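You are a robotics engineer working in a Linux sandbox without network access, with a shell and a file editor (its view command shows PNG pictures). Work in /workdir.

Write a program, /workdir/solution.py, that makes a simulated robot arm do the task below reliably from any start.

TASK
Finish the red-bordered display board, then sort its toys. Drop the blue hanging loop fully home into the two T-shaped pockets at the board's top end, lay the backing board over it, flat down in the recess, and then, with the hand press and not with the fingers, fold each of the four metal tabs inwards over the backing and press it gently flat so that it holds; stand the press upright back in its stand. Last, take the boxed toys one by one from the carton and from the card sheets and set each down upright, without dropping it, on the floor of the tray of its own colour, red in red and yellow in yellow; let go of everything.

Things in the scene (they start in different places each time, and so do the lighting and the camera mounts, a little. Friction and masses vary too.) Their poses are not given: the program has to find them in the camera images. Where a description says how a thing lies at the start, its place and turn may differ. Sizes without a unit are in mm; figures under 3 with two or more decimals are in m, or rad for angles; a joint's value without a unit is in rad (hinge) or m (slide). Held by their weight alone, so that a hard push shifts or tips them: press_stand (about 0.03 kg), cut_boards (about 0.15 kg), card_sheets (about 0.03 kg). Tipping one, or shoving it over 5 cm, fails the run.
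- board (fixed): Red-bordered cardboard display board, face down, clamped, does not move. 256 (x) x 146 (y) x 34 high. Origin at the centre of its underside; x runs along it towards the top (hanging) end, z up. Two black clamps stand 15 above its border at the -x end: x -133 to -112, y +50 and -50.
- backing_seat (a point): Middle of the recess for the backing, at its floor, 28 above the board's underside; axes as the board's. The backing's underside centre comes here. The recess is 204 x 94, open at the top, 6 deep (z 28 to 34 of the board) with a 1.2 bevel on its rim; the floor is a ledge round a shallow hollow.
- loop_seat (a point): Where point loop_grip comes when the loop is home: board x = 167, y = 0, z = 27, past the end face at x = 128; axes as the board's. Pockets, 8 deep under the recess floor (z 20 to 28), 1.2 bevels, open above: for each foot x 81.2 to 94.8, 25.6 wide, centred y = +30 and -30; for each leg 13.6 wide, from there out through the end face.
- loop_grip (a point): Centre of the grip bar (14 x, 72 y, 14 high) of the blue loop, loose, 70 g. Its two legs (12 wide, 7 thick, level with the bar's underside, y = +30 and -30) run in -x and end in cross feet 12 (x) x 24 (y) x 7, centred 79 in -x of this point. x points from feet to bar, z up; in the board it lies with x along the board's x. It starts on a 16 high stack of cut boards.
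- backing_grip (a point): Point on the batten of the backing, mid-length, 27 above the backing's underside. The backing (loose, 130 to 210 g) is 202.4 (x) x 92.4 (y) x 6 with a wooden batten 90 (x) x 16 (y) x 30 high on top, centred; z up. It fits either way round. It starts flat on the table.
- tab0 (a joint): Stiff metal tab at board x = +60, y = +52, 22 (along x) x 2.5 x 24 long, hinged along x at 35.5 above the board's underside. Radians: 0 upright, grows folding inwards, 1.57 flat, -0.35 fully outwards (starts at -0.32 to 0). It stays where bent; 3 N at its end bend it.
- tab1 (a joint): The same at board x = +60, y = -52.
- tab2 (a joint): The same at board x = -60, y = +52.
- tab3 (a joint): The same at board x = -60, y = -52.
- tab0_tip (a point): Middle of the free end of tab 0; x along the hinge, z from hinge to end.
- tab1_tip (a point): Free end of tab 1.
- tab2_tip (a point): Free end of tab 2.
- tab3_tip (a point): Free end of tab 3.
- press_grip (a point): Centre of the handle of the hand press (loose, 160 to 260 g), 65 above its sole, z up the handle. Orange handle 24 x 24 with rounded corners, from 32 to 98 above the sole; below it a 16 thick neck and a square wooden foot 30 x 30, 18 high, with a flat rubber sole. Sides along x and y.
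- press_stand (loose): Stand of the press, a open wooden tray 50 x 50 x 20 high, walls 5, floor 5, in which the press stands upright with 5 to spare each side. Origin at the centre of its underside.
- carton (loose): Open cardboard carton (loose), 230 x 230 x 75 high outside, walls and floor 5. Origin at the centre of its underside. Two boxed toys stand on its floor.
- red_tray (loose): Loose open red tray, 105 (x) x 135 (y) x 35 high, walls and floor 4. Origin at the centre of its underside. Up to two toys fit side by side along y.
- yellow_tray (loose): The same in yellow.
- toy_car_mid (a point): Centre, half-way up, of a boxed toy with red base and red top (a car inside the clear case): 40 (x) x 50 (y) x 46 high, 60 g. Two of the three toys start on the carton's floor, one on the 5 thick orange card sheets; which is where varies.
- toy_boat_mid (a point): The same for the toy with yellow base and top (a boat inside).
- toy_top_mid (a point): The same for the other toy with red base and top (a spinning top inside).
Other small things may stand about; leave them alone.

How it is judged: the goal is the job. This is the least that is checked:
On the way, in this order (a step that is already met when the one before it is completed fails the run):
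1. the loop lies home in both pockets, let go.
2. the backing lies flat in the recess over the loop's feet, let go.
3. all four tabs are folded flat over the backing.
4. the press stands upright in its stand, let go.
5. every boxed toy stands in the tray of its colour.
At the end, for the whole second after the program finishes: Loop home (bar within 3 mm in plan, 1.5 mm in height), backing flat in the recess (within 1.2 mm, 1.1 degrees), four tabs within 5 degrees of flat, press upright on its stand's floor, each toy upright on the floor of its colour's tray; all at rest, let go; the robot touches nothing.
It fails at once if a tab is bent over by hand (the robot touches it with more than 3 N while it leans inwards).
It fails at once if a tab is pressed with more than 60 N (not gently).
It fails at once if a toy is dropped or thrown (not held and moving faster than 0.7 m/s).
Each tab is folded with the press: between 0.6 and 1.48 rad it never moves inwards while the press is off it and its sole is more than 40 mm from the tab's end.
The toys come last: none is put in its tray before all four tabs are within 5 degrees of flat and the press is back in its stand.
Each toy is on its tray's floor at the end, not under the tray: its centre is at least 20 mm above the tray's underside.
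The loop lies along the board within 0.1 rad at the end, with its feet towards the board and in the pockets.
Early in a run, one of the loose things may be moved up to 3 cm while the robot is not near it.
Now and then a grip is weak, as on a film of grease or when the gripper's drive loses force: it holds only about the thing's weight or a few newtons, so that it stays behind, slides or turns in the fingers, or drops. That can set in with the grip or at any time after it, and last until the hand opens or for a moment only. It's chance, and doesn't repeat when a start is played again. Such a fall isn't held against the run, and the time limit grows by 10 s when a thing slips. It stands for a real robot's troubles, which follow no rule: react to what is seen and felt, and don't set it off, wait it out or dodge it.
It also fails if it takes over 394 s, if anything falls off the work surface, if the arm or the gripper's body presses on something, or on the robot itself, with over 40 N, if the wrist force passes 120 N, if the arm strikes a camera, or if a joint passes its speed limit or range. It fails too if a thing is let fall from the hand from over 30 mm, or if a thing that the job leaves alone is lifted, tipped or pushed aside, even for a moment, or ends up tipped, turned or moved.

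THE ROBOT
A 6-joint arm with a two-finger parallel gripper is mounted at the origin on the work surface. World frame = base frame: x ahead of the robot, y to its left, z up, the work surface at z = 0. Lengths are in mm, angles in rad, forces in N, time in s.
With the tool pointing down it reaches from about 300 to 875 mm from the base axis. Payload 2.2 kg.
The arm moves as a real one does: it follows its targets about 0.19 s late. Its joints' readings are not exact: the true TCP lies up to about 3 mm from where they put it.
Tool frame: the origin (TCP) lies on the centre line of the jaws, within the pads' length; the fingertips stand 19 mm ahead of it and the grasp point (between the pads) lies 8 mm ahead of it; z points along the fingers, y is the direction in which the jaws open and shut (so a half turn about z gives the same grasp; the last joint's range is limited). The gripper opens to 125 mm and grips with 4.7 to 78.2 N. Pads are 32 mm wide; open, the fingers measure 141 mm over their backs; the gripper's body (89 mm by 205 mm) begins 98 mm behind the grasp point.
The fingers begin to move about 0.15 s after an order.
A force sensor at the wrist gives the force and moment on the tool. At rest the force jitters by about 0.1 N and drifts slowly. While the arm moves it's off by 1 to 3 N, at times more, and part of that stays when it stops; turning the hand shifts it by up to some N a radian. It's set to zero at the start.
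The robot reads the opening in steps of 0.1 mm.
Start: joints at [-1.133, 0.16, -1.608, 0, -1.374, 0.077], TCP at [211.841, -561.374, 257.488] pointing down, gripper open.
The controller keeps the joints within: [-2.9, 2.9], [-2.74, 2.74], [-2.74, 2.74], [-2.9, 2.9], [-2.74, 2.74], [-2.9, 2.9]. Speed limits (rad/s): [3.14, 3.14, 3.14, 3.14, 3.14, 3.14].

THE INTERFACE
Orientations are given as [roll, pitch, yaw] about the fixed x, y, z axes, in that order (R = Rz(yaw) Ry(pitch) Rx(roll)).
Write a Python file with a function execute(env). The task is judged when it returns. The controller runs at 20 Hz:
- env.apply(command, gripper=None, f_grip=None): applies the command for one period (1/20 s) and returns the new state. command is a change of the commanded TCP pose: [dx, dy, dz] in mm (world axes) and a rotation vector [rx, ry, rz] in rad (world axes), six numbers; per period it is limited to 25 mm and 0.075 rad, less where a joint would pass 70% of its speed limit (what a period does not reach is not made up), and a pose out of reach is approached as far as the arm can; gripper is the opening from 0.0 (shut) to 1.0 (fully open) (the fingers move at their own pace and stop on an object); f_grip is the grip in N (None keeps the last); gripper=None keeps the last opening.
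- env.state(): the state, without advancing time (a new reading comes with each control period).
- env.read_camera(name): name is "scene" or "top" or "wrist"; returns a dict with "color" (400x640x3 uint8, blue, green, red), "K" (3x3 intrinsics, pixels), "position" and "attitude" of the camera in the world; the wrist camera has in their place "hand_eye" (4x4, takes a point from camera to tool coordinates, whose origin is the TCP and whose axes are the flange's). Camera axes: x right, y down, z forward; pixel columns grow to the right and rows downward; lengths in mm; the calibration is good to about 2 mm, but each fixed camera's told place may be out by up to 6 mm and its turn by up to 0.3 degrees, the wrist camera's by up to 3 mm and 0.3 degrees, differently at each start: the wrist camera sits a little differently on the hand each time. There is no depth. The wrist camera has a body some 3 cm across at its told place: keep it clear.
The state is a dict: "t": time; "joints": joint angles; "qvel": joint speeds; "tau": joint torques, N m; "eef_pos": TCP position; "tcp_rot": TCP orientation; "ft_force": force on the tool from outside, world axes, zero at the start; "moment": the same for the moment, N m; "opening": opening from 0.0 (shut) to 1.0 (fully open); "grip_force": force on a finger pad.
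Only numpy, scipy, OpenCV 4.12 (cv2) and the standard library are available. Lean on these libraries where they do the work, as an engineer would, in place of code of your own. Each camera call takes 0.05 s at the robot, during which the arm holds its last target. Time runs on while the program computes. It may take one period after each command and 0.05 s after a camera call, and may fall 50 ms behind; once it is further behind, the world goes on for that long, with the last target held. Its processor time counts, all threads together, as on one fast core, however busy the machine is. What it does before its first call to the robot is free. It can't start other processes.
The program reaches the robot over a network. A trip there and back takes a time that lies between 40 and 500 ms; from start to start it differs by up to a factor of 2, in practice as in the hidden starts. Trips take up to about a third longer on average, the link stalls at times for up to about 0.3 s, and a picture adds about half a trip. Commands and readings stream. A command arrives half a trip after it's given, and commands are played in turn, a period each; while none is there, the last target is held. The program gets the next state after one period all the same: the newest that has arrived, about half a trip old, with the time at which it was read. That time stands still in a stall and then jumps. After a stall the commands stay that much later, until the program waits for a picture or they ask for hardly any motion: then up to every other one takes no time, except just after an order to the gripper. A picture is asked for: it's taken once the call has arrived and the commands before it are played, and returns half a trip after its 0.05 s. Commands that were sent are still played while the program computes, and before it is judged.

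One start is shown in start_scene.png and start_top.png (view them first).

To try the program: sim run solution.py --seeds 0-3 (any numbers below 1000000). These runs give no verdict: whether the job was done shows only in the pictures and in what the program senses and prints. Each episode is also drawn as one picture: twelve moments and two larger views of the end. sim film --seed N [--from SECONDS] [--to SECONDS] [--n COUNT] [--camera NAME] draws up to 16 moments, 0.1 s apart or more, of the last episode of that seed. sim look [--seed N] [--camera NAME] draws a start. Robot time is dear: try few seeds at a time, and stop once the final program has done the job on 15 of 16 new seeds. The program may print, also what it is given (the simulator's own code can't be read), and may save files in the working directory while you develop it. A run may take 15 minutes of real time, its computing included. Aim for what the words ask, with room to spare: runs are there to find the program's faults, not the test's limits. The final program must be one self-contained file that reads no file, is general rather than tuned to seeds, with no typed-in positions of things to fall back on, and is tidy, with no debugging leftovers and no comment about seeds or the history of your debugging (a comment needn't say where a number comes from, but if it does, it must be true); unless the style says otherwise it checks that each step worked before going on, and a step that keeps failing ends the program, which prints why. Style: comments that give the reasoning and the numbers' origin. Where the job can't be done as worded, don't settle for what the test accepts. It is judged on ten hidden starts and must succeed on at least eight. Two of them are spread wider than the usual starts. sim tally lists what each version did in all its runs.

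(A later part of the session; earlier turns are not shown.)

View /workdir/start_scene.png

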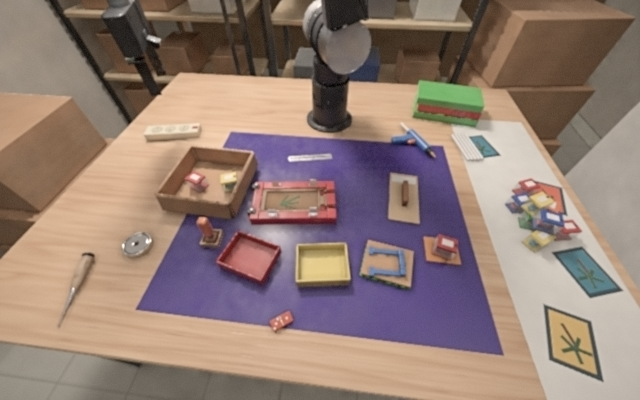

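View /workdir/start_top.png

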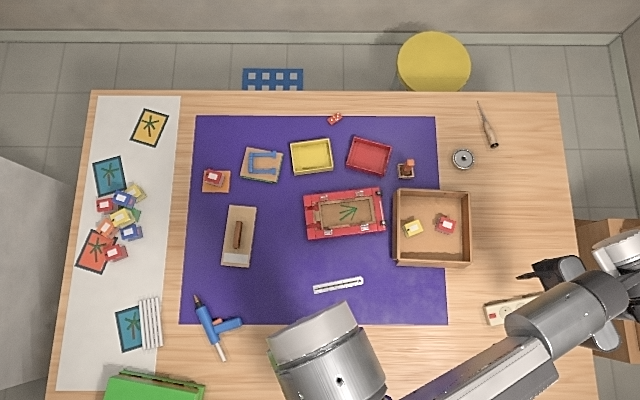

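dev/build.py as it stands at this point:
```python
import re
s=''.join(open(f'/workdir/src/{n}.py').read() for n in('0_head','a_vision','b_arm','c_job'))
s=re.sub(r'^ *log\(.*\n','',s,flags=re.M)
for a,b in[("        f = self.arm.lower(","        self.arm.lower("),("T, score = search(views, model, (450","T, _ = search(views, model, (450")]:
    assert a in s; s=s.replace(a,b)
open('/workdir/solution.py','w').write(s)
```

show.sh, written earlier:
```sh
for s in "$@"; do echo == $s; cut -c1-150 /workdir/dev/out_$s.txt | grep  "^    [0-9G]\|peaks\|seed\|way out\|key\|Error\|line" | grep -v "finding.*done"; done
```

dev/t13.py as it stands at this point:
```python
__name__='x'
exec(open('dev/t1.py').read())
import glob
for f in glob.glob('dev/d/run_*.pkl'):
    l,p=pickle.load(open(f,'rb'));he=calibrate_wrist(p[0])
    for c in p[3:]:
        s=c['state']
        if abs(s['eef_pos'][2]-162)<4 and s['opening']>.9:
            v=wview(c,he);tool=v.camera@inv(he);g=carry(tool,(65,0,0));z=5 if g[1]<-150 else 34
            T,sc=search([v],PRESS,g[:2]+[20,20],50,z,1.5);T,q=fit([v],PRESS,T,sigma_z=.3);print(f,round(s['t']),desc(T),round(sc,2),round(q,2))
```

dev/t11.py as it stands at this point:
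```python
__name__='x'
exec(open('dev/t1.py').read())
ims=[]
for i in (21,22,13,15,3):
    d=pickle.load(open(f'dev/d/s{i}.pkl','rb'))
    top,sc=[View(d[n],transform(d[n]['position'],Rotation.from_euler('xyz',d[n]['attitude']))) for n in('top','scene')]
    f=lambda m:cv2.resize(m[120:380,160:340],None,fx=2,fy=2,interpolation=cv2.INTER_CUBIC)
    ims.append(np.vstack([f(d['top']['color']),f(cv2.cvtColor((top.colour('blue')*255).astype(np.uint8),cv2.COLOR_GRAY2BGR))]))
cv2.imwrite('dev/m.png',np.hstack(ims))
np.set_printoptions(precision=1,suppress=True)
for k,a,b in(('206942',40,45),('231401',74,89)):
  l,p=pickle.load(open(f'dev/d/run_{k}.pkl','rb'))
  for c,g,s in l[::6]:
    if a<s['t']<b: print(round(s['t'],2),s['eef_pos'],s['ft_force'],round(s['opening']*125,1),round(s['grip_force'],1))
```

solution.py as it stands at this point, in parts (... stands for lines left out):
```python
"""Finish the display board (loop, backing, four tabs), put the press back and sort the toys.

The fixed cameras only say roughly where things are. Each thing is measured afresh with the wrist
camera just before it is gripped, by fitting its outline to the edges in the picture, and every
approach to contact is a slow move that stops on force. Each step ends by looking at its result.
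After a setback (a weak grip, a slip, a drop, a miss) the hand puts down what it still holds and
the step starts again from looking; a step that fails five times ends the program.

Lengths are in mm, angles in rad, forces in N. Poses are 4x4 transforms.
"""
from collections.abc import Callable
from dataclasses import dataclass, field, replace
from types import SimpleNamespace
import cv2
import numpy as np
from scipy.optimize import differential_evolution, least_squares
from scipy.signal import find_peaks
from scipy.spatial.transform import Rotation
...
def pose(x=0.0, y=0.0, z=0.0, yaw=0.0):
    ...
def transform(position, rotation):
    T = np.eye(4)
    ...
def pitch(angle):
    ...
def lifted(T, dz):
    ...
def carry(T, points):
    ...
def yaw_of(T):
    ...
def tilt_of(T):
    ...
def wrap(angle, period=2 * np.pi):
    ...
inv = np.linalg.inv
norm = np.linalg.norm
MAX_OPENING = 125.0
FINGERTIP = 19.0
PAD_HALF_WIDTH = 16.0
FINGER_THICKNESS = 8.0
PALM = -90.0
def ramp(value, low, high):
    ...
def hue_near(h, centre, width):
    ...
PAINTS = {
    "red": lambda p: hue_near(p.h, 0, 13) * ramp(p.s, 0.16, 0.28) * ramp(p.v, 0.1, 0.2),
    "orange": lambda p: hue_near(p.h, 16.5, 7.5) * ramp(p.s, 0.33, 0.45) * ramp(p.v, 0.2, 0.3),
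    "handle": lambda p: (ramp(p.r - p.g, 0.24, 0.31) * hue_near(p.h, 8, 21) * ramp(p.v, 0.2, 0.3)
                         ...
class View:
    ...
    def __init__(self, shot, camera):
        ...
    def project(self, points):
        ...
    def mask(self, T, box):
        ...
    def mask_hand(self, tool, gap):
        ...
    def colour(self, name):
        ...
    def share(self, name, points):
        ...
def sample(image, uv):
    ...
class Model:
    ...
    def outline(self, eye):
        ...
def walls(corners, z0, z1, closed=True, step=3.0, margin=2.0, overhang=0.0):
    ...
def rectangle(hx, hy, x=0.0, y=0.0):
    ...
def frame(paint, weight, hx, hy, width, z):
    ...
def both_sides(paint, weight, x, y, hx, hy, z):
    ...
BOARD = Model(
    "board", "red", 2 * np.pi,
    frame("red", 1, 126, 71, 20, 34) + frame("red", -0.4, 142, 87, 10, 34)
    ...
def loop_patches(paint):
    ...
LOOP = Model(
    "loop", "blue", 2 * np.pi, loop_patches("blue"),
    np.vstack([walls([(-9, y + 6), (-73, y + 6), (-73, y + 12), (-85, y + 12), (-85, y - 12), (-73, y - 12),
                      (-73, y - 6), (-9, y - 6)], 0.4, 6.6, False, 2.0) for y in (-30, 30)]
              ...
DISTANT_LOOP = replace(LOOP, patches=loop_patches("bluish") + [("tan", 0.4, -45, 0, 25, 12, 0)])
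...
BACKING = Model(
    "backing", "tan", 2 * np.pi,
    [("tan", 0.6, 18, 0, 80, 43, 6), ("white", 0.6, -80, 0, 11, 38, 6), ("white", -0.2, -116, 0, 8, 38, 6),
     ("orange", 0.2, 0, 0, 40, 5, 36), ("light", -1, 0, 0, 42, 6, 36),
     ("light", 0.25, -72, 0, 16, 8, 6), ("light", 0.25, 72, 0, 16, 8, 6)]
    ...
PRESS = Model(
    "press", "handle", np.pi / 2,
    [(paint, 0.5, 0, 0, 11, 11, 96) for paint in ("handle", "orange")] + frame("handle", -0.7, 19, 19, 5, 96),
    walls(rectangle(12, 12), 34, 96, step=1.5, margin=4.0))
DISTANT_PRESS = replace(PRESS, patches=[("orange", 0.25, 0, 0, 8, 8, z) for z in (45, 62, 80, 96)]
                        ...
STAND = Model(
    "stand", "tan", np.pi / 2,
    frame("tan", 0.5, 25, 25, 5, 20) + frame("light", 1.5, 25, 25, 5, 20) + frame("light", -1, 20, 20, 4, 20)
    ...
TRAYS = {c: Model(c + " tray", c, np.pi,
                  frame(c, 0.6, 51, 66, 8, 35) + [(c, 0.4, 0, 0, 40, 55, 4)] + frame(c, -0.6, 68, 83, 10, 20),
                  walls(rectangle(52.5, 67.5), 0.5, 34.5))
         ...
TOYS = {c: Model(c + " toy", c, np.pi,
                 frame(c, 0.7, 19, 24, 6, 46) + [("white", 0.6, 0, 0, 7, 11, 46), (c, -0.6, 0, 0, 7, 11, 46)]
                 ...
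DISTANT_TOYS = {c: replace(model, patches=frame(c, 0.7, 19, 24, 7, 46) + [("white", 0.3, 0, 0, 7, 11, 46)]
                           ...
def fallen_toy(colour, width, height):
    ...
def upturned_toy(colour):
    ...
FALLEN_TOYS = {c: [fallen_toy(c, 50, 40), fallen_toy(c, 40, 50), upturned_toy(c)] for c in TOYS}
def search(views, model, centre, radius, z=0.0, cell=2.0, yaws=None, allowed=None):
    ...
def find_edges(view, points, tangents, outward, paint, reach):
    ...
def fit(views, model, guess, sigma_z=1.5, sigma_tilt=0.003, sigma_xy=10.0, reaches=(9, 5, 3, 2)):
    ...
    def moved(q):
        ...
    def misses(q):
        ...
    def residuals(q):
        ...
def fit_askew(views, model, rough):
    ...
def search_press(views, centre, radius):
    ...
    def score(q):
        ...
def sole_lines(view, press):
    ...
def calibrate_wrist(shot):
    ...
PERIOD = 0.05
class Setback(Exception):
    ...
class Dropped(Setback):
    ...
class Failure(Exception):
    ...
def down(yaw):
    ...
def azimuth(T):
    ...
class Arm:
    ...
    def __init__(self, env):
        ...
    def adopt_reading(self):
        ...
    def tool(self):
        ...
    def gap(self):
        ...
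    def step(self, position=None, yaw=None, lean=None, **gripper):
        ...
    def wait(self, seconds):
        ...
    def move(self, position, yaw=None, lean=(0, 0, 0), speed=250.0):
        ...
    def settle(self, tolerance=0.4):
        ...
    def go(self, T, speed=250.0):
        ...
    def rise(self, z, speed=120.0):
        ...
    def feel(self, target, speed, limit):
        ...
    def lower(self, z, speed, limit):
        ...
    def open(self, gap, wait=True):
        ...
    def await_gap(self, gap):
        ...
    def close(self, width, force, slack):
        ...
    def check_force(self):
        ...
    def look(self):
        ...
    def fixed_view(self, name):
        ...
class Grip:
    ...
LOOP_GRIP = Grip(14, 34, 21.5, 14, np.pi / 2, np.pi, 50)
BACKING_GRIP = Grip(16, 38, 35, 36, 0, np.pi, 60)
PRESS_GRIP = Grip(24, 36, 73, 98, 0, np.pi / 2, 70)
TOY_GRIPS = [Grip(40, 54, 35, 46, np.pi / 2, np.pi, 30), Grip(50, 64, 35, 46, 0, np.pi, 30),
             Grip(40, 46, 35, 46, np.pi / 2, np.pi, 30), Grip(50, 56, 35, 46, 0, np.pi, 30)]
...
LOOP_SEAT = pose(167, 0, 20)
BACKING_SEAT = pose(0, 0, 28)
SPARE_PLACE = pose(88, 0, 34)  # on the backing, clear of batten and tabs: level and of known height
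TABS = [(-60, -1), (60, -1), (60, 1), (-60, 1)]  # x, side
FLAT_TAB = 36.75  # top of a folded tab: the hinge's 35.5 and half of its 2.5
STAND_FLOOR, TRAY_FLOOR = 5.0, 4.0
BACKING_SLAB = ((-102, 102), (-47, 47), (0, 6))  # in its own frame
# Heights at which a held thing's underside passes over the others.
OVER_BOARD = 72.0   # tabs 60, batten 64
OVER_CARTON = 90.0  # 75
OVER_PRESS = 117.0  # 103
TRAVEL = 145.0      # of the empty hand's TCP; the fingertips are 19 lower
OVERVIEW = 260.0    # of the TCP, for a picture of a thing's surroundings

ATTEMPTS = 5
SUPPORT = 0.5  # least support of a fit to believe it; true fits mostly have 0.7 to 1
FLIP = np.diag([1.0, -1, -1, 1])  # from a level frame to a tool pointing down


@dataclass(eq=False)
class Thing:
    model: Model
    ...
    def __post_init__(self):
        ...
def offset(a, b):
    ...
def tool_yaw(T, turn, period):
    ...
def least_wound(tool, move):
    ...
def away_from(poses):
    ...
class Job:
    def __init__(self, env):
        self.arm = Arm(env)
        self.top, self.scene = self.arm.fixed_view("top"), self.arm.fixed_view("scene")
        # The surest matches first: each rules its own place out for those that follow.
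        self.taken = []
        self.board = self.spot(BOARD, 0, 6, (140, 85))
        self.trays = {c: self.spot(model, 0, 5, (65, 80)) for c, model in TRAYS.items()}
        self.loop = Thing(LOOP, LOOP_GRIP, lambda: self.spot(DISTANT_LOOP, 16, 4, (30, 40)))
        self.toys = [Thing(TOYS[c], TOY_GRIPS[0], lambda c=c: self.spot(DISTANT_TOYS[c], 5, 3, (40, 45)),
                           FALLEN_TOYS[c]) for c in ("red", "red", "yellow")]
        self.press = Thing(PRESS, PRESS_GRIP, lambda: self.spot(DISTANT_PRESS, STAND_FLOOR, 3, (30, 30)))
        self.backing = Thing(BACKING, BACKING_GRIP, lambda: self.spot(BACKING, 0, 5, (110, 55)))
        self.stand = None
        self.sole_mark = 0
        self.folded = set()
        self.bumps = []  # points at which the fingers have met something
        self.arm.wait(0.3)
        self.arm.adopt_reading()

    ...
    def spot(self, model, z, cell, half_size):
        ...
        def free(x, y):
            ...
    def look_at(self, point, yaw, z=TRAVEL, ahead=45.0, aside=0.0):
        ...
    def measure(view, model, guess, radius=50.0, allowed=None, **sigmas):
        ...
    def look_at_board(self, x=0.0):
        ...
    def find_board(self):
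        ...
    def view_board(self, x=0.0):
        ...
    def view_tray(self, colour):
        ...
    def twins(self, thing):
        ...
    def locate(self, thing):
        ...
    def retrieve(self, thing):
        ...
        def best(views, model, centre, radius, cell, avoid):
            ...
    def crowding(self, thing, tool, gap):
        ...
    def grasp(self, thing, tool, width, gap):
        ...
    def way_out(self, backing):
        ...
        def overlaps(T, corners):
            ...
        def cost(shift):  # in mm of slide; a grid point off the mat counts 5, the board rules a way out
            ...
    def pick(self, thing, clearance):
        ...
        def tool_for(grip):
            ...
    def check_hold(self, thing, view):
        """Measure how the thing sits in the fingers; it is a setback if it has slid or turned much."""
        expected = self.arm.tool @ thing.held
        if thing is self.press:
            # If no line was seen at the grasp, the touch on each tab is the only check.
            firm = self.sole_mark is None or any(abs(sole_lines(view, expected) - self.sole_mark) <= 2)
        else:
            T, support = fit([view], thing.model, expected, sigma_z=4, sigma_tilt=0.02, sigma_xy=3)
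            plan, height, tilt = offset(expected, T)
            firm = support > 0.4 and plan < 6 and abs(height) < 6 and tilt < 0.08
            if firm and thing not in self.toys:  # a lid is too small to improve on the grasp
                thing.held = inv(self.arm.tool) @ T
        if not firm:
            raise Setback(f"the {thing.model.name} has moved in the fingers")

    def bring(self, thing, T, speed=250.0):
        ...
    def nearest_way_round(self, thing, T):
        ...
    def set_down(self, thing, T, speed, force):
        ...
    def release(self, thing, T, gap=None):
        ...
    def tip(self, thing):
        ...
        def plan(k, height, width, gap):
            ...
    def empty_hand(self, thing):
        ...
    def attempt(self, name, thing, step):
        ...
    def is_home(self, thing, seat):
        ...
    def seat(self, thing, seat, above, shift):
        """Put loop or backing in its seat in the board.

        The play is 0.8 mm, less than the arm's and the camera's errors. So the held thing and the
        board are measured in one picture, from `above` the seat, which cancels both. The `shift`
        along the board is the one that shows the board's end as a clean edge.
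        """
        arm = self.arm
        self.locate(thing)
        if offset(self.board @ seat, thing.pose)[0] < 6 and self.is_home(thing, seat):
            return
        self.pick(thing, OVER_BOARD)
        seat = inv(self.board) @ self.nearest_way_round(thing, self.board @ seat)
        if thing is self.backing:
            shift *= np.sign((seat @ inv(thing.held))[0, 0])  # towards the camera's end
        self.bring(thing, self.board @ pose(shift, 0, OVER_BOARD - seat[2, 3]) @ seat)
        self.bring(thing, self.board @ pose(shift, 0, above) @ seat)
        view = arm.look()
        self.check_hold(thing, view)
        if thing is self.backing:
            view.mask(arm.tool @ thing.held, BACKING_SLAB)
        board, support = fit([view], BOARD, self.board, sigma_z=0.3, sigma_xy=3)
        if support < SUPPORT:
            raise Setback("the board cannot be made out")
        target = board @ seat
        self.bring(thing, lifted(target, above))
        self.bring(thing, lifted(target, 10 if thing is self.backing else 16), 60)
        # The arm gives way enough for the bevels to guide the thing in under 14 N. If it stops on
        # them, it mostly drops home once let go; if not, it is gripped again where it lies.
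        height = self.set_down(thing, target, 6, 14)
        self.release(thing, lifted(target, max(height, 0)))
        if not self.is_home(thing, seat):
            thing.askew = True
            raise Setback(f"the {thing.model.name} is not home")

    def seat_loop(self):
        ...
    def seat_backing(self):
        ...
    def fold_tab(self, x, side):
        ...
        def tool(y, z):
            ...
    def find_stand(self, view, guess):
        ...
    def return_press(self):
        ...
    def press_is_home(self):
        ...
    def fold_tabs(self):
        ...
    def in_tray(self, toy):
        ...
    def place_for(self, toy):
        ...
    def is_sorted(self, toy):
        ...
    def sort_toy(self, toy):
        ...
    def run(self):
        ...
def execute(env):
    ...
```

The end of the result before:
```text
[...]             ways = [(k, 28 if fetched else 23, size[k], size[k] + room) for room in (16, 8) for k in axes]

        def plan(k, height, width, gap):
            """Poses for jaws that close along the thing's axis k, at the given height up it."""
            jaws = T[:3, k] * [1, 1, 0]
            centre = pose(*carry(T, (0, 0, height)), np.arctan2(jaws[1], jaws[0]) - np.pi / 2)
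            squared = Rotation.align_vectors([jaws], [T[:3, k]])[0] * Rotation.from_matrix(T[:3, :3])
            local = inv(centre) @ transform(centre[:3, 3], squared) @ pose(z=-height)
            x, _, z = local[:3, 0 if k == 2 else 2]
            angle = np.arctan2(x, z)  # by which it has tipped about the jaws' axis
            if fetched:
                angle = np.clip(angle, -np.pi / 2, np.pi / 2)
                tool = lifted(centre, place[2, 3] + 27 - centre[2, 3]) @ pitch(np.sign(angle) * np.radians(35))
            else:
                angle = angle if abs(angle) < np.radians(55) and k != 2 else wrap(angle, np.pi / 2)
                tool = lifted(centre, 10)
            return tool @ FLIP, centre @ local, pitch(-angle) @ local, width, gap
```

```bash
cd /workdir; cat > dev/t18.py <<'E'
__name__='x'
exec(open('dev/t1.py').read())
import glob
ims=[];F=np.diag([1.,-1,-1,1])
for f in sorted(glob.glob('dev/d/run_*.pkl')):
  l,p=pickle.load(open(f,'rb'))
  if len(p)<20: continue
  he=calibrate_wrist(p[0])
  for c in p:
    s=c['state']
    if c['name']!='wrist' or abs(s['opening']*125-40)>1.5: continue
    v=wview(c,he);tool=transform(s['eef_pos'],Rotation.from_euler('xyz',s['tcp_rot']))
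    E=tool@F@inv(pose(z=35,yaw=np.pi/2))
    lid=carry(E,[(x,y,46) for x in(-15,15) for y in(-15,0,15)])
    col=max(TOYS,key=lambda k:v.share(k,lid))
    T,q=fit([v],TOYS[col],E,sigma_z=4,sigma_tilt=.02,sigma_xy=3)
    lab=v.share('white',carry(E,[(x,y,46) for x in(-5,0,5) for y in(-9,0,9)]))
    im=c['color'].copy();draw(im,v,TOYS[col],T);im=im[175:345,190:350].copy();cv2.putText(im,f'{q:.2f} {lab:.2f}',(2,14),0,.5,(0,255,255),1);ims.append((q,im))
ims=[m for q,m in sorted(ims,key=lambda a:a[0])][:48]
ims+=[ims[0]*0]*(-len(ims)%12)
cv2.imwrite('dev/m.png',np.vstack([np.hstack(ims[i:i+12]) for i in range(0,len(ims),12)]))
E
python3 dev/t18.py
```

View /workdir/dev/m.png

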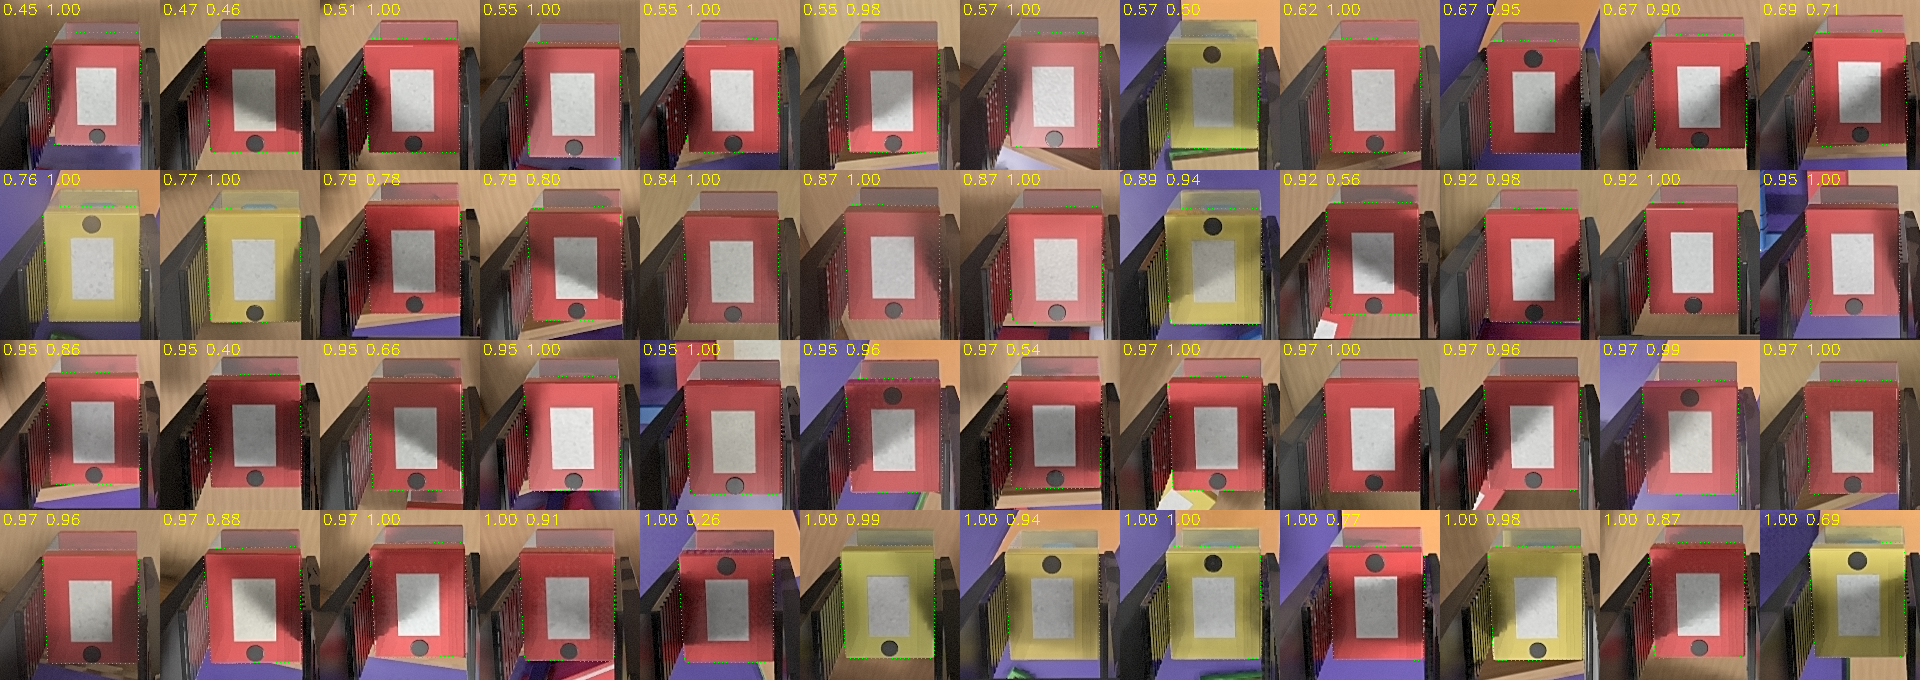

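```bash
cd /workdir; cat > dev/t18.py <<'E'
__name__='x'
exec(open('dev/t1.py').read())
import glob
o=[];F=np.diag([1.,-1,-1,1])
for f in sorted(glob.glob('dev/d/run_*.pkl')):
  l,p=pickle.load(open(f,'rb'))
  if len(p)<20: continue
  he=calibrate_wrist(p[0])
  for c in p:
    s=c['state']
    if c['name']!='wrist' or abs(s['opening']*125-40)>1.5: continue
    v=wview(c,he);tool=transform(s['eef_pos'],Rotation.from_euler('xyz',s['tcp_rot']))
    E=tool@F@inv(pose(z=35,yaw=np.pi/2))
    def sc(E):
        label,lid=(carry(E,[(x,y,46) for x,y in rectangle(*h)]) for h in((6,9),(13,19)))
        return max(v.share(k,lid)-v.share(k,label) for k in TOYS)
    o.append([sc(E),sc(lifted(E,8)),sc(lifted(E,20)),sc(E@pose(z=30)@transform([0,0,0],Rotation.from_euler('x',.5))@pose(z=-30))])
o=np.array(o);print(len(o));print(np.sort(o,0)[[0,1,2,3,len(o)//2,-2,-1]])
E
python3 dev/t18.py
```

```text
63
[[ 0.9   0.   -0.02  0.5 ]
 [ 0.98  0.   -0.    0.63]
 [ 0.99  0.16  0.    0.74]
 [ 1.    0.55  0.    0.89]
 [ 1.    1.    0.    1.  ]
 [ 1.    1.    0.17  1.  ]
 [ 1.    1.    0.34  1.  ]]
```

```bash
cd /workdir; python3 - <<'E'
p='src/c_job.py';s=open(p).read()
def R(a,b):
    global s
    assert a in s,a
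    s=s.replace(a,b)
R('''        else:
            T, support = fit([view], thing.model, expected, sigma_z=4''','''        elif thing in self.toys:
            # The lid's edges blur into the pads, but its label (19 x 28) is crisp. In pictures of toys
            # held well this contrast is 0.9 or more; reckoned for a slide of 20 mm it is under 0.4.
            label, lid = (carry(expected, [(x, y, 46) for x, y in rectangle(*half)]) for half in ((6, 9), (13, 19)))
            firm = view.share(thing.model.paint, lid) - view.share(thing.model.paint, label) > 0.6
        else:
            T, support = fit([view], thing.model, expected, sigma_z=4''')
R('''            if firm and thing not in self.toys:  # a lid is too small to improve on the grasp
''','''            if firm:
''')
R("self.sole_mark = 0\n","self.sole_mark = None  # where the press's sole showed when it was gripped\n")
open(p,'w').write(s)
E
python3 dev/build.py; awk 'length>120{print FILENAME":"FNR}' solution.py; python3 - <<'E'
import ast,re
s=open('/workdir/solution.py').read();t=ast.parse(s)
for n in ast.walk(t):
    names=[]
    if isinstance(n,(ast.FunctionDef,ast.ClassDef)): names=[n.name]
    elif isinstance(n,ast.Name) and isinstance(n.ctx,ast.Store): names=[n.id]
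    elif isinstance(n,ast.alias): names=[n.asname or n.name]
    for x in names:
        if len(re.findall(r'\b'+re.escape(x)+r'\b',s))<2: print('unused',x)
E
run(){ for s in "$@"; do sim run solution.py --seeds $s > dev/out_$s.txt 2>&1 & done; wait; }; run 200 201 202 203; run 204 205 206 207; sh dev/show.sh 200 201 202 203 204 205 206 207; sim tally | tail -2
```

```text
unused execute
unused __post_init__
== 200
seed 200: ran (231.8 s, 3.52 s of it while the program computed)
  peaks (forces smoothed over 0.04 s; joint_speed as a share of its limit): {'wrist_N': 21.41, 'joint_speed': 0.6}
    34 s: loop: done
    63 s: backing: done
    140 s: tabs: done
    173 s: red toy: done
    203 s: red toy: done
    230 s: yellow toy: done
seed 200 drawn, picture: /workdir/pics/film_84_200.png
== 201
seed 201: ran (290.28 s, 3.16 s of it while the program computed)
  peaks (forces smoothed over 0.04 s; joint_speed as a share of its limit): {'wrist_N': 24.0, 'joint_speed': 0.51}
    35 s: loop: done
    47 s: backing: the grip is down to 3 N
    63 s: backing: the grip is down to 10 N
    80 s: backing: the grip is down to 22 N
    115 s: backing: done
    197 s: tabs: done
    231 s: red toy: done
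    260 s: red toy: done
    289 s: yellow toy: done
seed 201 drawn, picture: /workdir/pics/film_85_201.png
== 202
seed 202: ran (253.1 s, 3.52 s of it while the program computed)
  peaks (forces smoothed over 0.04 s; joint_speed as a share of its limit): {'wrist_N': 22.2, 'joint_speed': 0.49}
    35 s: loop: done
    64 s: backing: done
    143 s: tabs: done
    177 s: red toy: done
    191 s: red toy: the grip is down to 3 N
    223 s: red toy: done
    252 s: yellow toy: done
seed 202 drawn, picture: /workdir/pics/film_83_202.png
== 203
seed 203: ran (243.98 s, 2.77 s of it while the program computed)
  peaks (forces smoothed over 0.04 s; joint_speed as a share of its limit): {'wrist_N': 23.65, 'joint_speed': 0.44}
    36 s: loop: done
    67 s: backing: done
    150 s: tabs: done
    185 s: red toy: done
    213 s: red toy: done
    242 s: yellow toy: done
seed 203 drawn, picture: /workdir/pics/film_82_203.png
== 204
seed 204: ran (244.79 s, 3.17 s of it while the program computed)
  peaks (forces smoothed over 0.04 s; joint_speed as a share of its limit): {'wrist_N': 24.55, 'joint_speed': 0.49}
    36 s: loop: done
    67 s: backing: done
    149 s: tabs: done
    184 s: red toy: done
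    213 s: red toy: done
    243 s: yellow toy: done
seed 204 drawn, picture: /workdir/pics/film_88_204.png
== 205
seed 205: ran (270.67 s, 3.61 s of it while the program computed)
  peaks (forces smoothed over 0.04 s; joint_speed as a share of its limit): {'wrist_N': 21.99, 'joint_speed': 0.49}
    33 s: loop: done
    62 s: backing: done
    139 s: tabs: done
    172 s: red toy: done
    200 s: red toy: done
    210 s: yellow toy: the grip is down to 3 N
    222 s: yellow toy: the grip is down to 2 N
    235 s: yellow toy: the grip is down to 10 N
    269 s: yellow toy: done
seed 205 drawn, picture: /workdir/pics/film_89_205.png
== 206
seed 206: ran (275.4 s, 3.57 s of it while the program computed)
  peaks (forces smoothed over 0.04 s; joint_speed as a share of its limit): {'wrist_N': 22.77, 'joint_speed': 0.46}
    35 s: loop: done
    46 s: backing: the grip is down to 18 N
    81 s: backing: done
    94 s: tabs: the press has moved in the fingers
    181 s: tabs: done
    215 s: red toy: done
    244 s: red toy: done
    274 s: yellow toy: done
seed 206 drawn, picture: /workdir/pics/film_86_206.png
== 207
seed 207: ran (251.42 s, 3.01 s of it while the program computed)
  peaks (forces smoothed over 0.04 s; joint_speed as a share of its limit): {'wrist_N': 25.49, 'joint_speed': 0.6}
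    37 s: loop: done
    67 s: backing: done
    152 s: tabs: done
    189 s: red toy: done
    220 s: red toy: done
    250 s: yellow toy: done
seed 207 drawn, picture: /workdir/pics/film_87_207.png
version 16, dev/run.py: 8 runs, on seeds 106-113; peak wrist force 34 N, highest fall 0 mm, largest shift of a thing to be left alone 0 mm
version 17, solution.py as it stands: 8 runs, on seeds 200-207; peak wrist force 26 N, highest fall 0 mm, largest shift of a thing to be left alone 0 mm
```

```bash
cd /workdir; cat > dev/t19.py <<'E'
__name__='x'
exec(open('dev/t1.py').read())
import glob
S=[pickle.load(open(f'dev/d/s{i}.pkl','rb')) for i in range(24)]
for f in sorted(glob.glob('dev/d/run_*.pkl')):
    l,p=pickle.load(open(f,'rb'));d={c['name']:c for c in p[:3]}
    if 'top' in d and 'scene' in d and not any(np.allclose(d['top']['position'],e['top']['position']) for e in S): S.append(d)
print(len(S))
res={1:[],2:[]}
for i,d in enumerate(S):
    vs=[View(d[n],transform(d[n]['position'],Rotation.from_euler('xyz',d[n]['attitude']))) for n in('top','scene')]
    taken=[]
    def allowed(x,y):
        r=np.hypot(x,y);ok=(r>280)&(r<875)
        for T,hx,hy in taken:
            I=inv(T);ok&=(abs(I[0,0]*x+I[0,1]*y+I[0,3])>hx)|(abs(I[1,0]*x+I[1,1]*y+I[1,3])>hy)
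        return ok
    for m,z,h,cell in[(BOARD,0,(140,85),6),(TRAYS['red'],0,(65,80),5),(TRAYS['yellow'],0,(65,80),5),(DISTANT_LOOP,16,(30,40),4)]:
        taken.append((search(vs[:1],m,(450,0),620,z,cell,None,allowed)[0],*h))
    for n in(1,2):
        del taken[4:];o=[];P=[]
        for c in('red','red','yellow','red','yellow'):
            T,s=search(vs[:n],DISTANT_TOYS[c],(450,0),620,5,3,None,allowed);taken.append((T,40,45));o.append(s);P.append(T[:2,3])
        res[n].append((o[1]-o[3],o[2]-o[4],i,P))
for n in(1,2):
    for k in(0,1): print(n,k,[(round(r[k],2),r[2],r[3][3+k].round().tolist()) for r in sorted(res[n],key=lambda r:r[k])[:4]])
print(np.sort([max(min(norm(a-b) for b in r1[3][:3]) for a in r2[3][:3]) for r1,r2 in zip(res[1],res[2])])[-5:])
E
python3 dev/t19.py
```

```text
38
1 0 [(0.22, 18, [183.0, -535.0]), (0.25, 11, [172.0, -544.0]), (0.27, 16, [178.0, -542.0]), (0.29, 36, [150.0, -540.0])]
1 1 [(0.07, 3, [-52.0, 359.0]), (0.31, 13, [-51.0, 365.0]), (0.34, 26, [688.0, -474.0]), (0.34, 21, [690.0, -478.0])]
2 0 [(0.15, 0, [180.0, -540.0]), (0.18, 1, [178.0, -528.0]), (0.19, 18, [186.0, -531.0]), (0.19, 16, [180.0, -537.0])]
2 1 [(0.08, 3, [-52.0, 362.0]), (0.11, 34, [-33.0, 378.0]), (0.12, 32, [-36.0, 379.0]), (0.17, 30, [88.0, 493.0])]
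[ 7.73  8.78  9.49  9.98 10.66]
```

```bash
cd /workdir; python3 - <<'E'
p='src/c_job.py';s=open(p).read()
def R(a,b):
    global s
    assert a in s,a
    s=s.replace(a,b)
R("ATTEMPTS = 5\n","ATTEMPTS = 8   # per step: weak grips can come several in a row, and cost only 10 to 15 s each\n")
R("it mostly drops home once let go","it may still drop home once let go")
open(p,'w').write(s)
E
sed -i 's/fails five times/fails eight times/' src/0_head.py; python3 dev/build.py; awk 'length>120{print FILENAME":"FNR}' solution.py
run(){ for s in "$@"; do sim run solution.py --seeds $s > dev/out_$s.txt 2>&1 & done; wait; }; run 300 301 302 303; run 304 305 306 307; sh dev/show.sh 300 301 302 303 304 305 306 307 | grep -v "loop: done\|backing: done\|tabs: done\|red toy: done"; sim tally | tail -1
```

```text
== 300
seed 300: ran (289.99 s, 3.67 s of it while the program computed)
  peaks (forces smoothed over 0.04 s; joint_speed as a share of its limit): {'wrist_N': 24.58, 'joint_speed': 0.56}
    96 s: tabs: the tab did not come to lie flat
    288 s: yellow toy: done
seed 300 drawn, picture: /workdir/pics/film_92_300.png
== 301
seed 301: ran (217.84 s, 3.08 s of it while the program computed)
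  peaks (forces smoothed over 0.04 s; joint_speed as a share of its limit): {'wrist_N': 18.88, 'joint_speed': 0.48}
    216 s: yellow toy: done
seed 301 drawn, picture: /workdir/pics/film_93_301.png
== 302
seed 302: ran (225.97 s, 3.09 s of it while the program computed)
  peaks (forces smoothed over 0.04 s; joint_speed as a share of its limit): {'wrist_N': 23.05, 'joint_speed': 0.49}
    224 s: yellow toy: done
seed 302 drawn, picture: /workdir/pics/film_91_302.png
== 303
seed 303: stopped at 258.35 s: the arm or the gripper's body pressed on something with over 40 N (258.35 s, 7.37 s of it while the program computed)
  peaks (forces smoothed over 0.04 s; joint_speed as a share of its limit): {'wrist_N': 41.3, 'joint_speed': 0.68}
    69 s: tabs: the grip is down to 6 N
    230 s: yellow toy: the yellow toy cannot be found
    255 s: yellow toy: the yellow toy cannot be found
seed 303 drawn, picture: /workdir/pics/film_90_303.png
== 304
seed 304: ran (253.69 s, 3.44 s of it while the program computed)
  peaks (forces smoothed over 0.04 s; joint_speed as a share of its limit): {'wrist_N': 24.32, 'joint_speed': 0.48}
    21 s: loop: the grip is down to 9 N
    252 s: yellow toy: done
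seed 304 drawn, picture: /workdir/pics/film_97_304.png
== 305
seed 305: ran (260.25 s, 3.66 s of it while the program computed)
  peaks (forces smoothed over 0.04 s; joint_speed as a share of its limit): {'wrist_N': 22.48, 'joint_speed': 0.49}
    77 s: tabs: the press has moved in the fingers
    259 s: yellow toy: done
seed 305 drawn, picture: /workdir/pics/film_96_305.png
== 306
seed 306: ran (256.38 s, 3.36 s of it while the program computed)
  peaks (forces smoothed over 0.04 s; joint_speed as a share of its limit): {'wrist_N': 20.71, 'joint_speed': 0.53}
    160 s: red toy: the fingers have closed on nothing
    226 s: yellow toy: the grip is down to 8 N
    255 s: yellow toy: done
seed 306 drawn, picture: /workdir/pics/film_95_306.png
== 307
seed 307: ran (241.46 s, 3.44 s of it while the program computed)
  peaks (forces smoothed over 0.04 s; joint_speed as a share of its limit): {'wrist_N': 22.83, 'joint_speed': 0.49}
    240 s: yellow toy: done
seed 307 drawn, picture: /workdir/pics/film_94_307.png
version 18, solution.py as it stands: 8 runs, on seeds 300-307; peak wrist force 41 N, highest fall 14 mm, largest shift of a thing to be left alone 0 mm
```

View /workdir/pics/film_90_303.png

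```bash
cd /workdir; cat dev/p1.py; sim look --seed 303 --camera top
```

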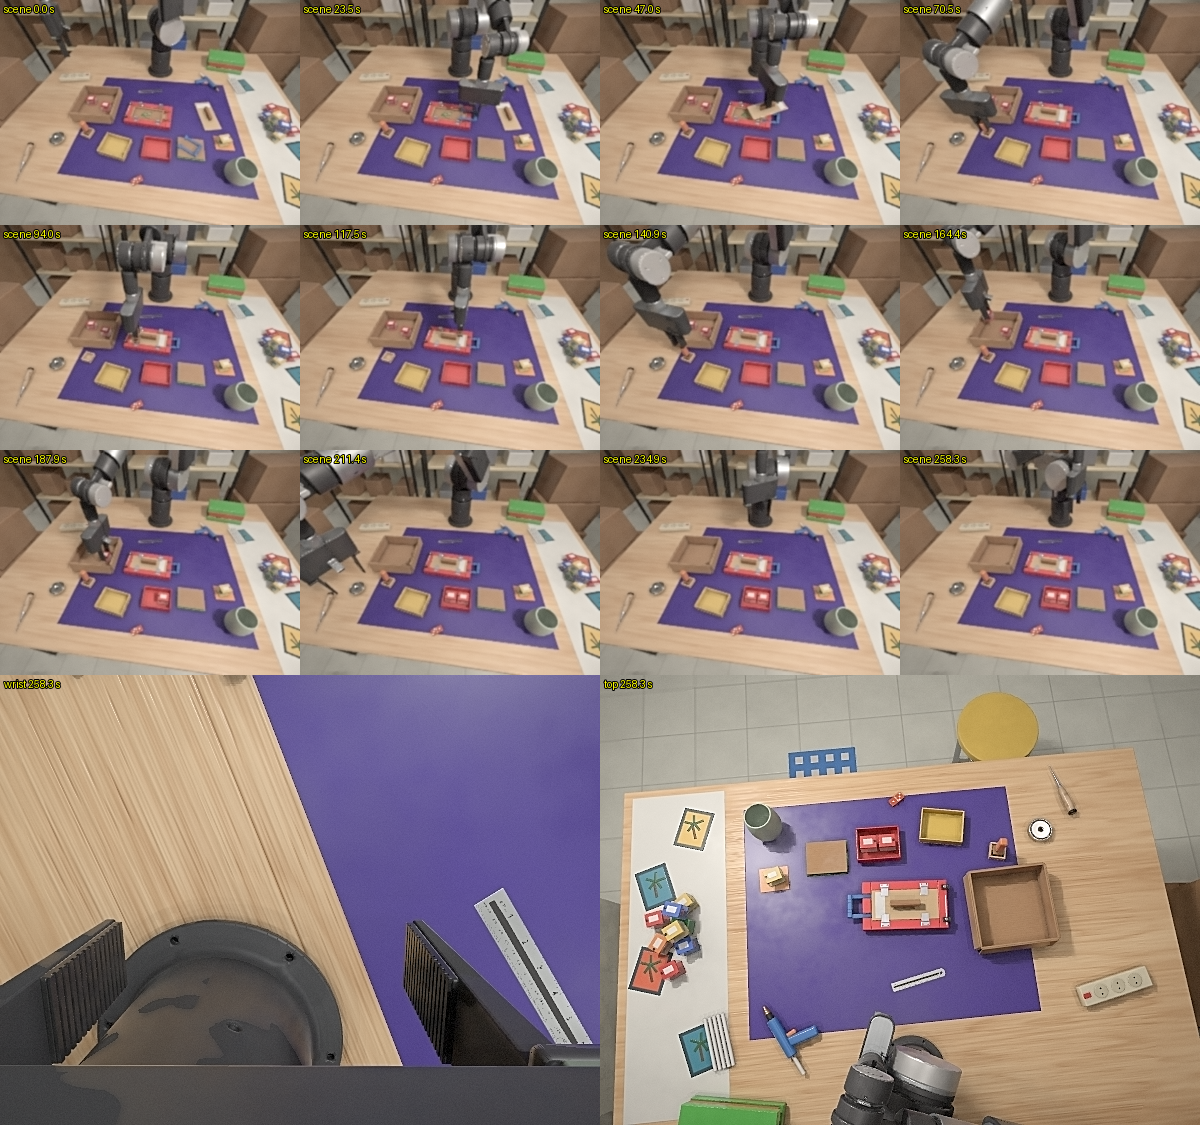

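```text
import numpy as np,pickle,os
def execute(env):
    d={n:env.read_camera(n) for n in ("top","scene")}
    k=int(abs(d['top']['position'][0])*1000)
    pickle.dump(d,open(f'/workdir/dev/d/start_{k}.pkl','wb'))
    print(k,env.state()['t'],env.state()['eef_pos'])
picture: /workdir/pics/look_27.png
```

```bash
cd /workdir; rm -f dev/d/start_*.pkl; for r in 303 400-419 420-439 440-459; do sim run dev/p1.py --seeds $r > dev/o_$r.txt 2>&1 & done; wait; cat dev/o_303.txt; ls dev/d/start_* | wc -l
cat > dev/load.py <<'E'
__name__='x'
exec(open('dev/t1.py').read())
import glob
S=[pickle.load(open(f'dev/d/s{i}.pkl','rb')) for i in range(24)]
for f in sorted(glob.glob('dev/d/run_*.pkl')):
    l,p=pickle.load(open(f,'rb'));d={c['name']:c for c in p[:3]}
    if 'top' in d and 'scene' in d and not any(np.allclose(d['top']['position'],e['top']['position']) for e in S): S.append({k:d[k] for k in('top','scene')})
S+=[pickle.load(open(f,'rb')) for f in sorted(glob.glob('dev/d/start_*.pkl'))]
pickle.dump(S,open('dev/d/all.pkl','wb'));print(len(S))
E
python3 dev/load.py
cat > dev/t20.py <<'E'
__name__='x'
exec(open('dev/t1.py').read())
from multiprocessing import Pool
S=pickle.load(open('dev/d/all.pkl','rb'))
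def one(d):
    vs=[View(d[n],transform(d[n]['position'],Rotation.from_euler('xyz',d[n]['attitude']))) for n in('top','scene')]
    taken=[];o=[]
    def allowed(x,y):
        r=np.hypot(x,y);ok=(r>280)&(r<875)
        for T,hx,hy in taken:
            I=inv(T);ok&=(abs(I[0,0]*x+I[0,1]*y+I[0,3])>hx)|(abs(I[1,0]*x+I[1,1]*y+I[1,3])>hy)
        return ok
    def sp(m,z,h,cell,keep=True):
        T,s=search(vs if m is DISTANT_PRESS else vs[:1],m,(450,0),620,z,cell,[0] if m is DISTANT_PRESS else None,allowed);taken.append((T,*h));return T,s
    for m,z,h,cell,n in[(BOARD,0,(140,85),6,1),(TRAYS['red'],0,(65,80),5,1),(TRAYS['yellow'],0,(65,80),5,1),(DISTANT_LOOP,16,(30,40),4,1),(DISTANT_TOYS['red'],5,(40,45),3,2),(DISTANT_TOYS['yellow'],5,(40,45),3,1),(DISTANT_PRESS,5,(30,30),3,1),(BACKING,0,(110,55),5,1)]:
        for _ in range(n): T,s=sp(m,z,h,cell)
        F,f=sp(m,z,h,cell);taken.pop();o.append([*T[:2,3],s,*F[:2,3],f])
    return o
import os,sys
idx=range(int(sys.argv[1]),len(S),4)
pickle.dump({i:one(S[i]) for i in idx},open(f'dev/d/r{sys.argv[1]}.pkl','wb'))
E
cat > dev/t21.py <<'E'
import pickle,numpy as np
np.set_printoptions(precision=2,suppress=True,linewidth=200)
R={}
for k in range(4):R.update(pickle.load(open(f'dev/d/r{k}.pkl','rb')))
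R=np.array([R[i] for i in sorted(R)]);np.save('dev/d/R.npy',R)
for j,n in enumerate('board redtray yeltray loop red2 yellow press backing'.split()):
    m=R[:,j,2]-R[:,j,5];print(n,'range',R[:,j,:2].min(0),R[:,j,:2].max(0))
    for i in np.argsort(m)[:5]:print('   ',i,R[i,j])
E
for k in 0 1 2 3; do python3 dev/t20.py $k & done; wait; python3 dev/t21.py
```

```text
seed 303: ran (2.21 s)
  peaks (forces smoothed over 0.04 s; joint_speed as a share of its limit): {'wrist_N': 0.12, 'joint_speed': 0.0}
  printed:
    234890 0.775 [ 210.49582391 -556.41383581  251.8560668 ]
1 run
61
99
board range [ 467.1  -165.41] [540.11 103.68]
    97 [ 524.46   58.79    1.06  553.98 -125.81    0.56]
    48 [ 496.78   20.98    1.07  564.04 -136.79    0.57]
    84 [ 473.54  103.68    1.    570.   -120.      0.49]
    4 [529.14 -33.42   1.01 696.   -18.     0.49]
    24 [518.88 -43.76   1.07 635.81 -13.42   0.56]
redtray range [ 625.   -217.93] [713. 150.]
    4 [ 670.73 -130.31    0.83  606.74 -110.26    0.44]
    34 [643.77  24.01   0.8  576.86  28.4    0.4 ]
    27 [645.    35.     0.76 578.03  22.57   0.35]
    20 [ 701.97 -133.27    0.82  635.   -145.      0.4 ]
    47 [692.44  93.52   0.81 620.32  70.65   0.38]
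yeltray range [ 620. -235.] [715.89 149.14]
    48 [695.    25.     0.6  702.55 107.78   0.24]
    75 [ 675.   -235.      0.66  682.02 -152.61    0.27]
    19 [ 685.5  -132.91    0.67  680.   -215.      0.26]
    81 [670.    60.     0.67 677.08 -20.89   0.26]
    80 [ 690.   -125.      0.69  694.43 -205.68    0.26]
loop range [475.42 161.96] [682.   379.64]
    25 [643.22 250.94   1.32 680.51 181.42   1.14]
    52 [645.42 244.96   1.13 612.18 172.19   0.94]
    65 [670.89 233.32   1.28 637.65 160.55   1.09]
    7 [646.95 259.     1.35 617.17 183.1    1.15]
    72 [570.48 297.85   1.35 518.09 237.39   1.15]
red2 range [ 339.97 -435.  ] [676.95 482.74]
    94 [ 574.6   376.62    0.78  160.3  -545.21    0.57]
    18 [ 584.95  391.      0.8   183.05 -534.82    0.58]
    11 [ 520.75  454.66    0.82  172.36 -543.82    0.57]
    77 [ 676.95  222.77    0.81  180.55 -531.39    0.56]
    63 [ 665.03  292.89    0.84  185.07 -541.22    0.58]
yellow range [ 320.91 -507.  ] [688.44 483.18]
    88 [ 688.44 -488.44    0.57  -41.26  369.4     0.55]
    3 [ 586.64  364.11    0.63  686.68 -490.86    0.57]
    68 [ 566.45  406.93    0.72  685.13 -480.16    0.57]
    52 [ 603.    357.      0.78  686.56 -474.07    0.58]
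    64 [ 588.2   354.75    0.72  165.   -546.      0.5 ]
press range [ 513. -390.] [804. -36.]
    84 [ 630.   -273.      0.38  534.    438.      0.38]
    86 [ 618.   -252.      0.48  654.   -270.      0.47]
    40 [ 555.   -234.      0.34  561.    369.      0.33]
    93 [ 612.   -303.      0.47  327.   -450.      0.44]
    42 [804.   -36.     0.3  501.   435.     0.27]
backing range [314.47 181.1 ] [514.02 450.89]
    13 [360.46 425.95   1.03  70.56 479.3    0.73]
    63 [405.34 450.89   1.11  73.4  475.18   0.79]
    16 [ 371.3   402.87    1.19   31.05 -456.08    0.86]
    81 [452.2  432.89   1.1   78.79 484.98   0.77]
    28 [ 356.05  437.81    1.21  571.8  -414.11    0.84]
```

```bash
cd /workdir; cat > dev/t22.py <<'E'
__name__='x'
exec(open('dev/t1.py').read())
S=pickle.load(open('dev/d/all.pkl','rb'));R=np.load('dev/d/R.npy')
def crop(i,p,z,w=30):
    o=[]
    for n in('top','scene'):
        d=S[i][n];v=View(d,transform(d['position'],Rotation.from_euler('xyz',d['attitude'])))
        u=v.project([*p,z]);m=cv2.resize(cv2.getRectSubPix(d['color'],(2*w,2*w),tuple(u)),(190,190),interpolation=cv2.INTER_CUBIC);cv2.putText(m,str(i),(2,14),0,.5,(0,255,0));o.append(m)
    return np.vstack(o)
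m=R[:,6,2]-R[:,6,5];k=np.argsort(m)[:10];print(k,m[k],R[k,6])
r1=[crop(i,R[i,6,:2] if i!=42 else (640,-280),50,30 if i!=42 else 50) for i in k]
r2=[crop(i,R[i,6,3:5] if i!=42 else R[i,6,:2],50) for i in k]
m=R[:,5,2]-R[:,5,5];k=np.argsort(m)[:10]
r3=[crop(i,R[i,5,:2] if i!=88 else (590,370),30) for i in k]
cv2.imwrite('dev/m.png',np.vstack([np.hstack(r) for r in(r1,r2,r3)]))
E
python3 dev/t22.py
```

View /workdir/dev/m.png

```text
[84 86 40 93 42 80 15 66 32 60] [0.   0.01 0.01 0.03 0.03 0.05 0.05 0.06 0.08 0.1 ] [[ 630.   -273.      0.38  534.    438.      0.38]
 [ 618.   -252.      0.48  654.   -270.      0.47]
 [ 555.   -234.      0.34  561.    369.      0.33]
 [ 612.   -303.      0.47  327.   -450.      0.44]
 [ 804.    -36.      0.3   501.    435.      0.27]
 [ 648.   -300.      0.46  513.   -276.      0.41]
 [ 648.   -300.      0.4   438.   -426.      0.35]
 [ 633.   -255.      0.49  426.   -420.      0.44]
 [ 639.   -285.      0.45  459.   -459.      0.37]
 [ 678.   -186.      0.48  645.   -177.      0.38]]
```

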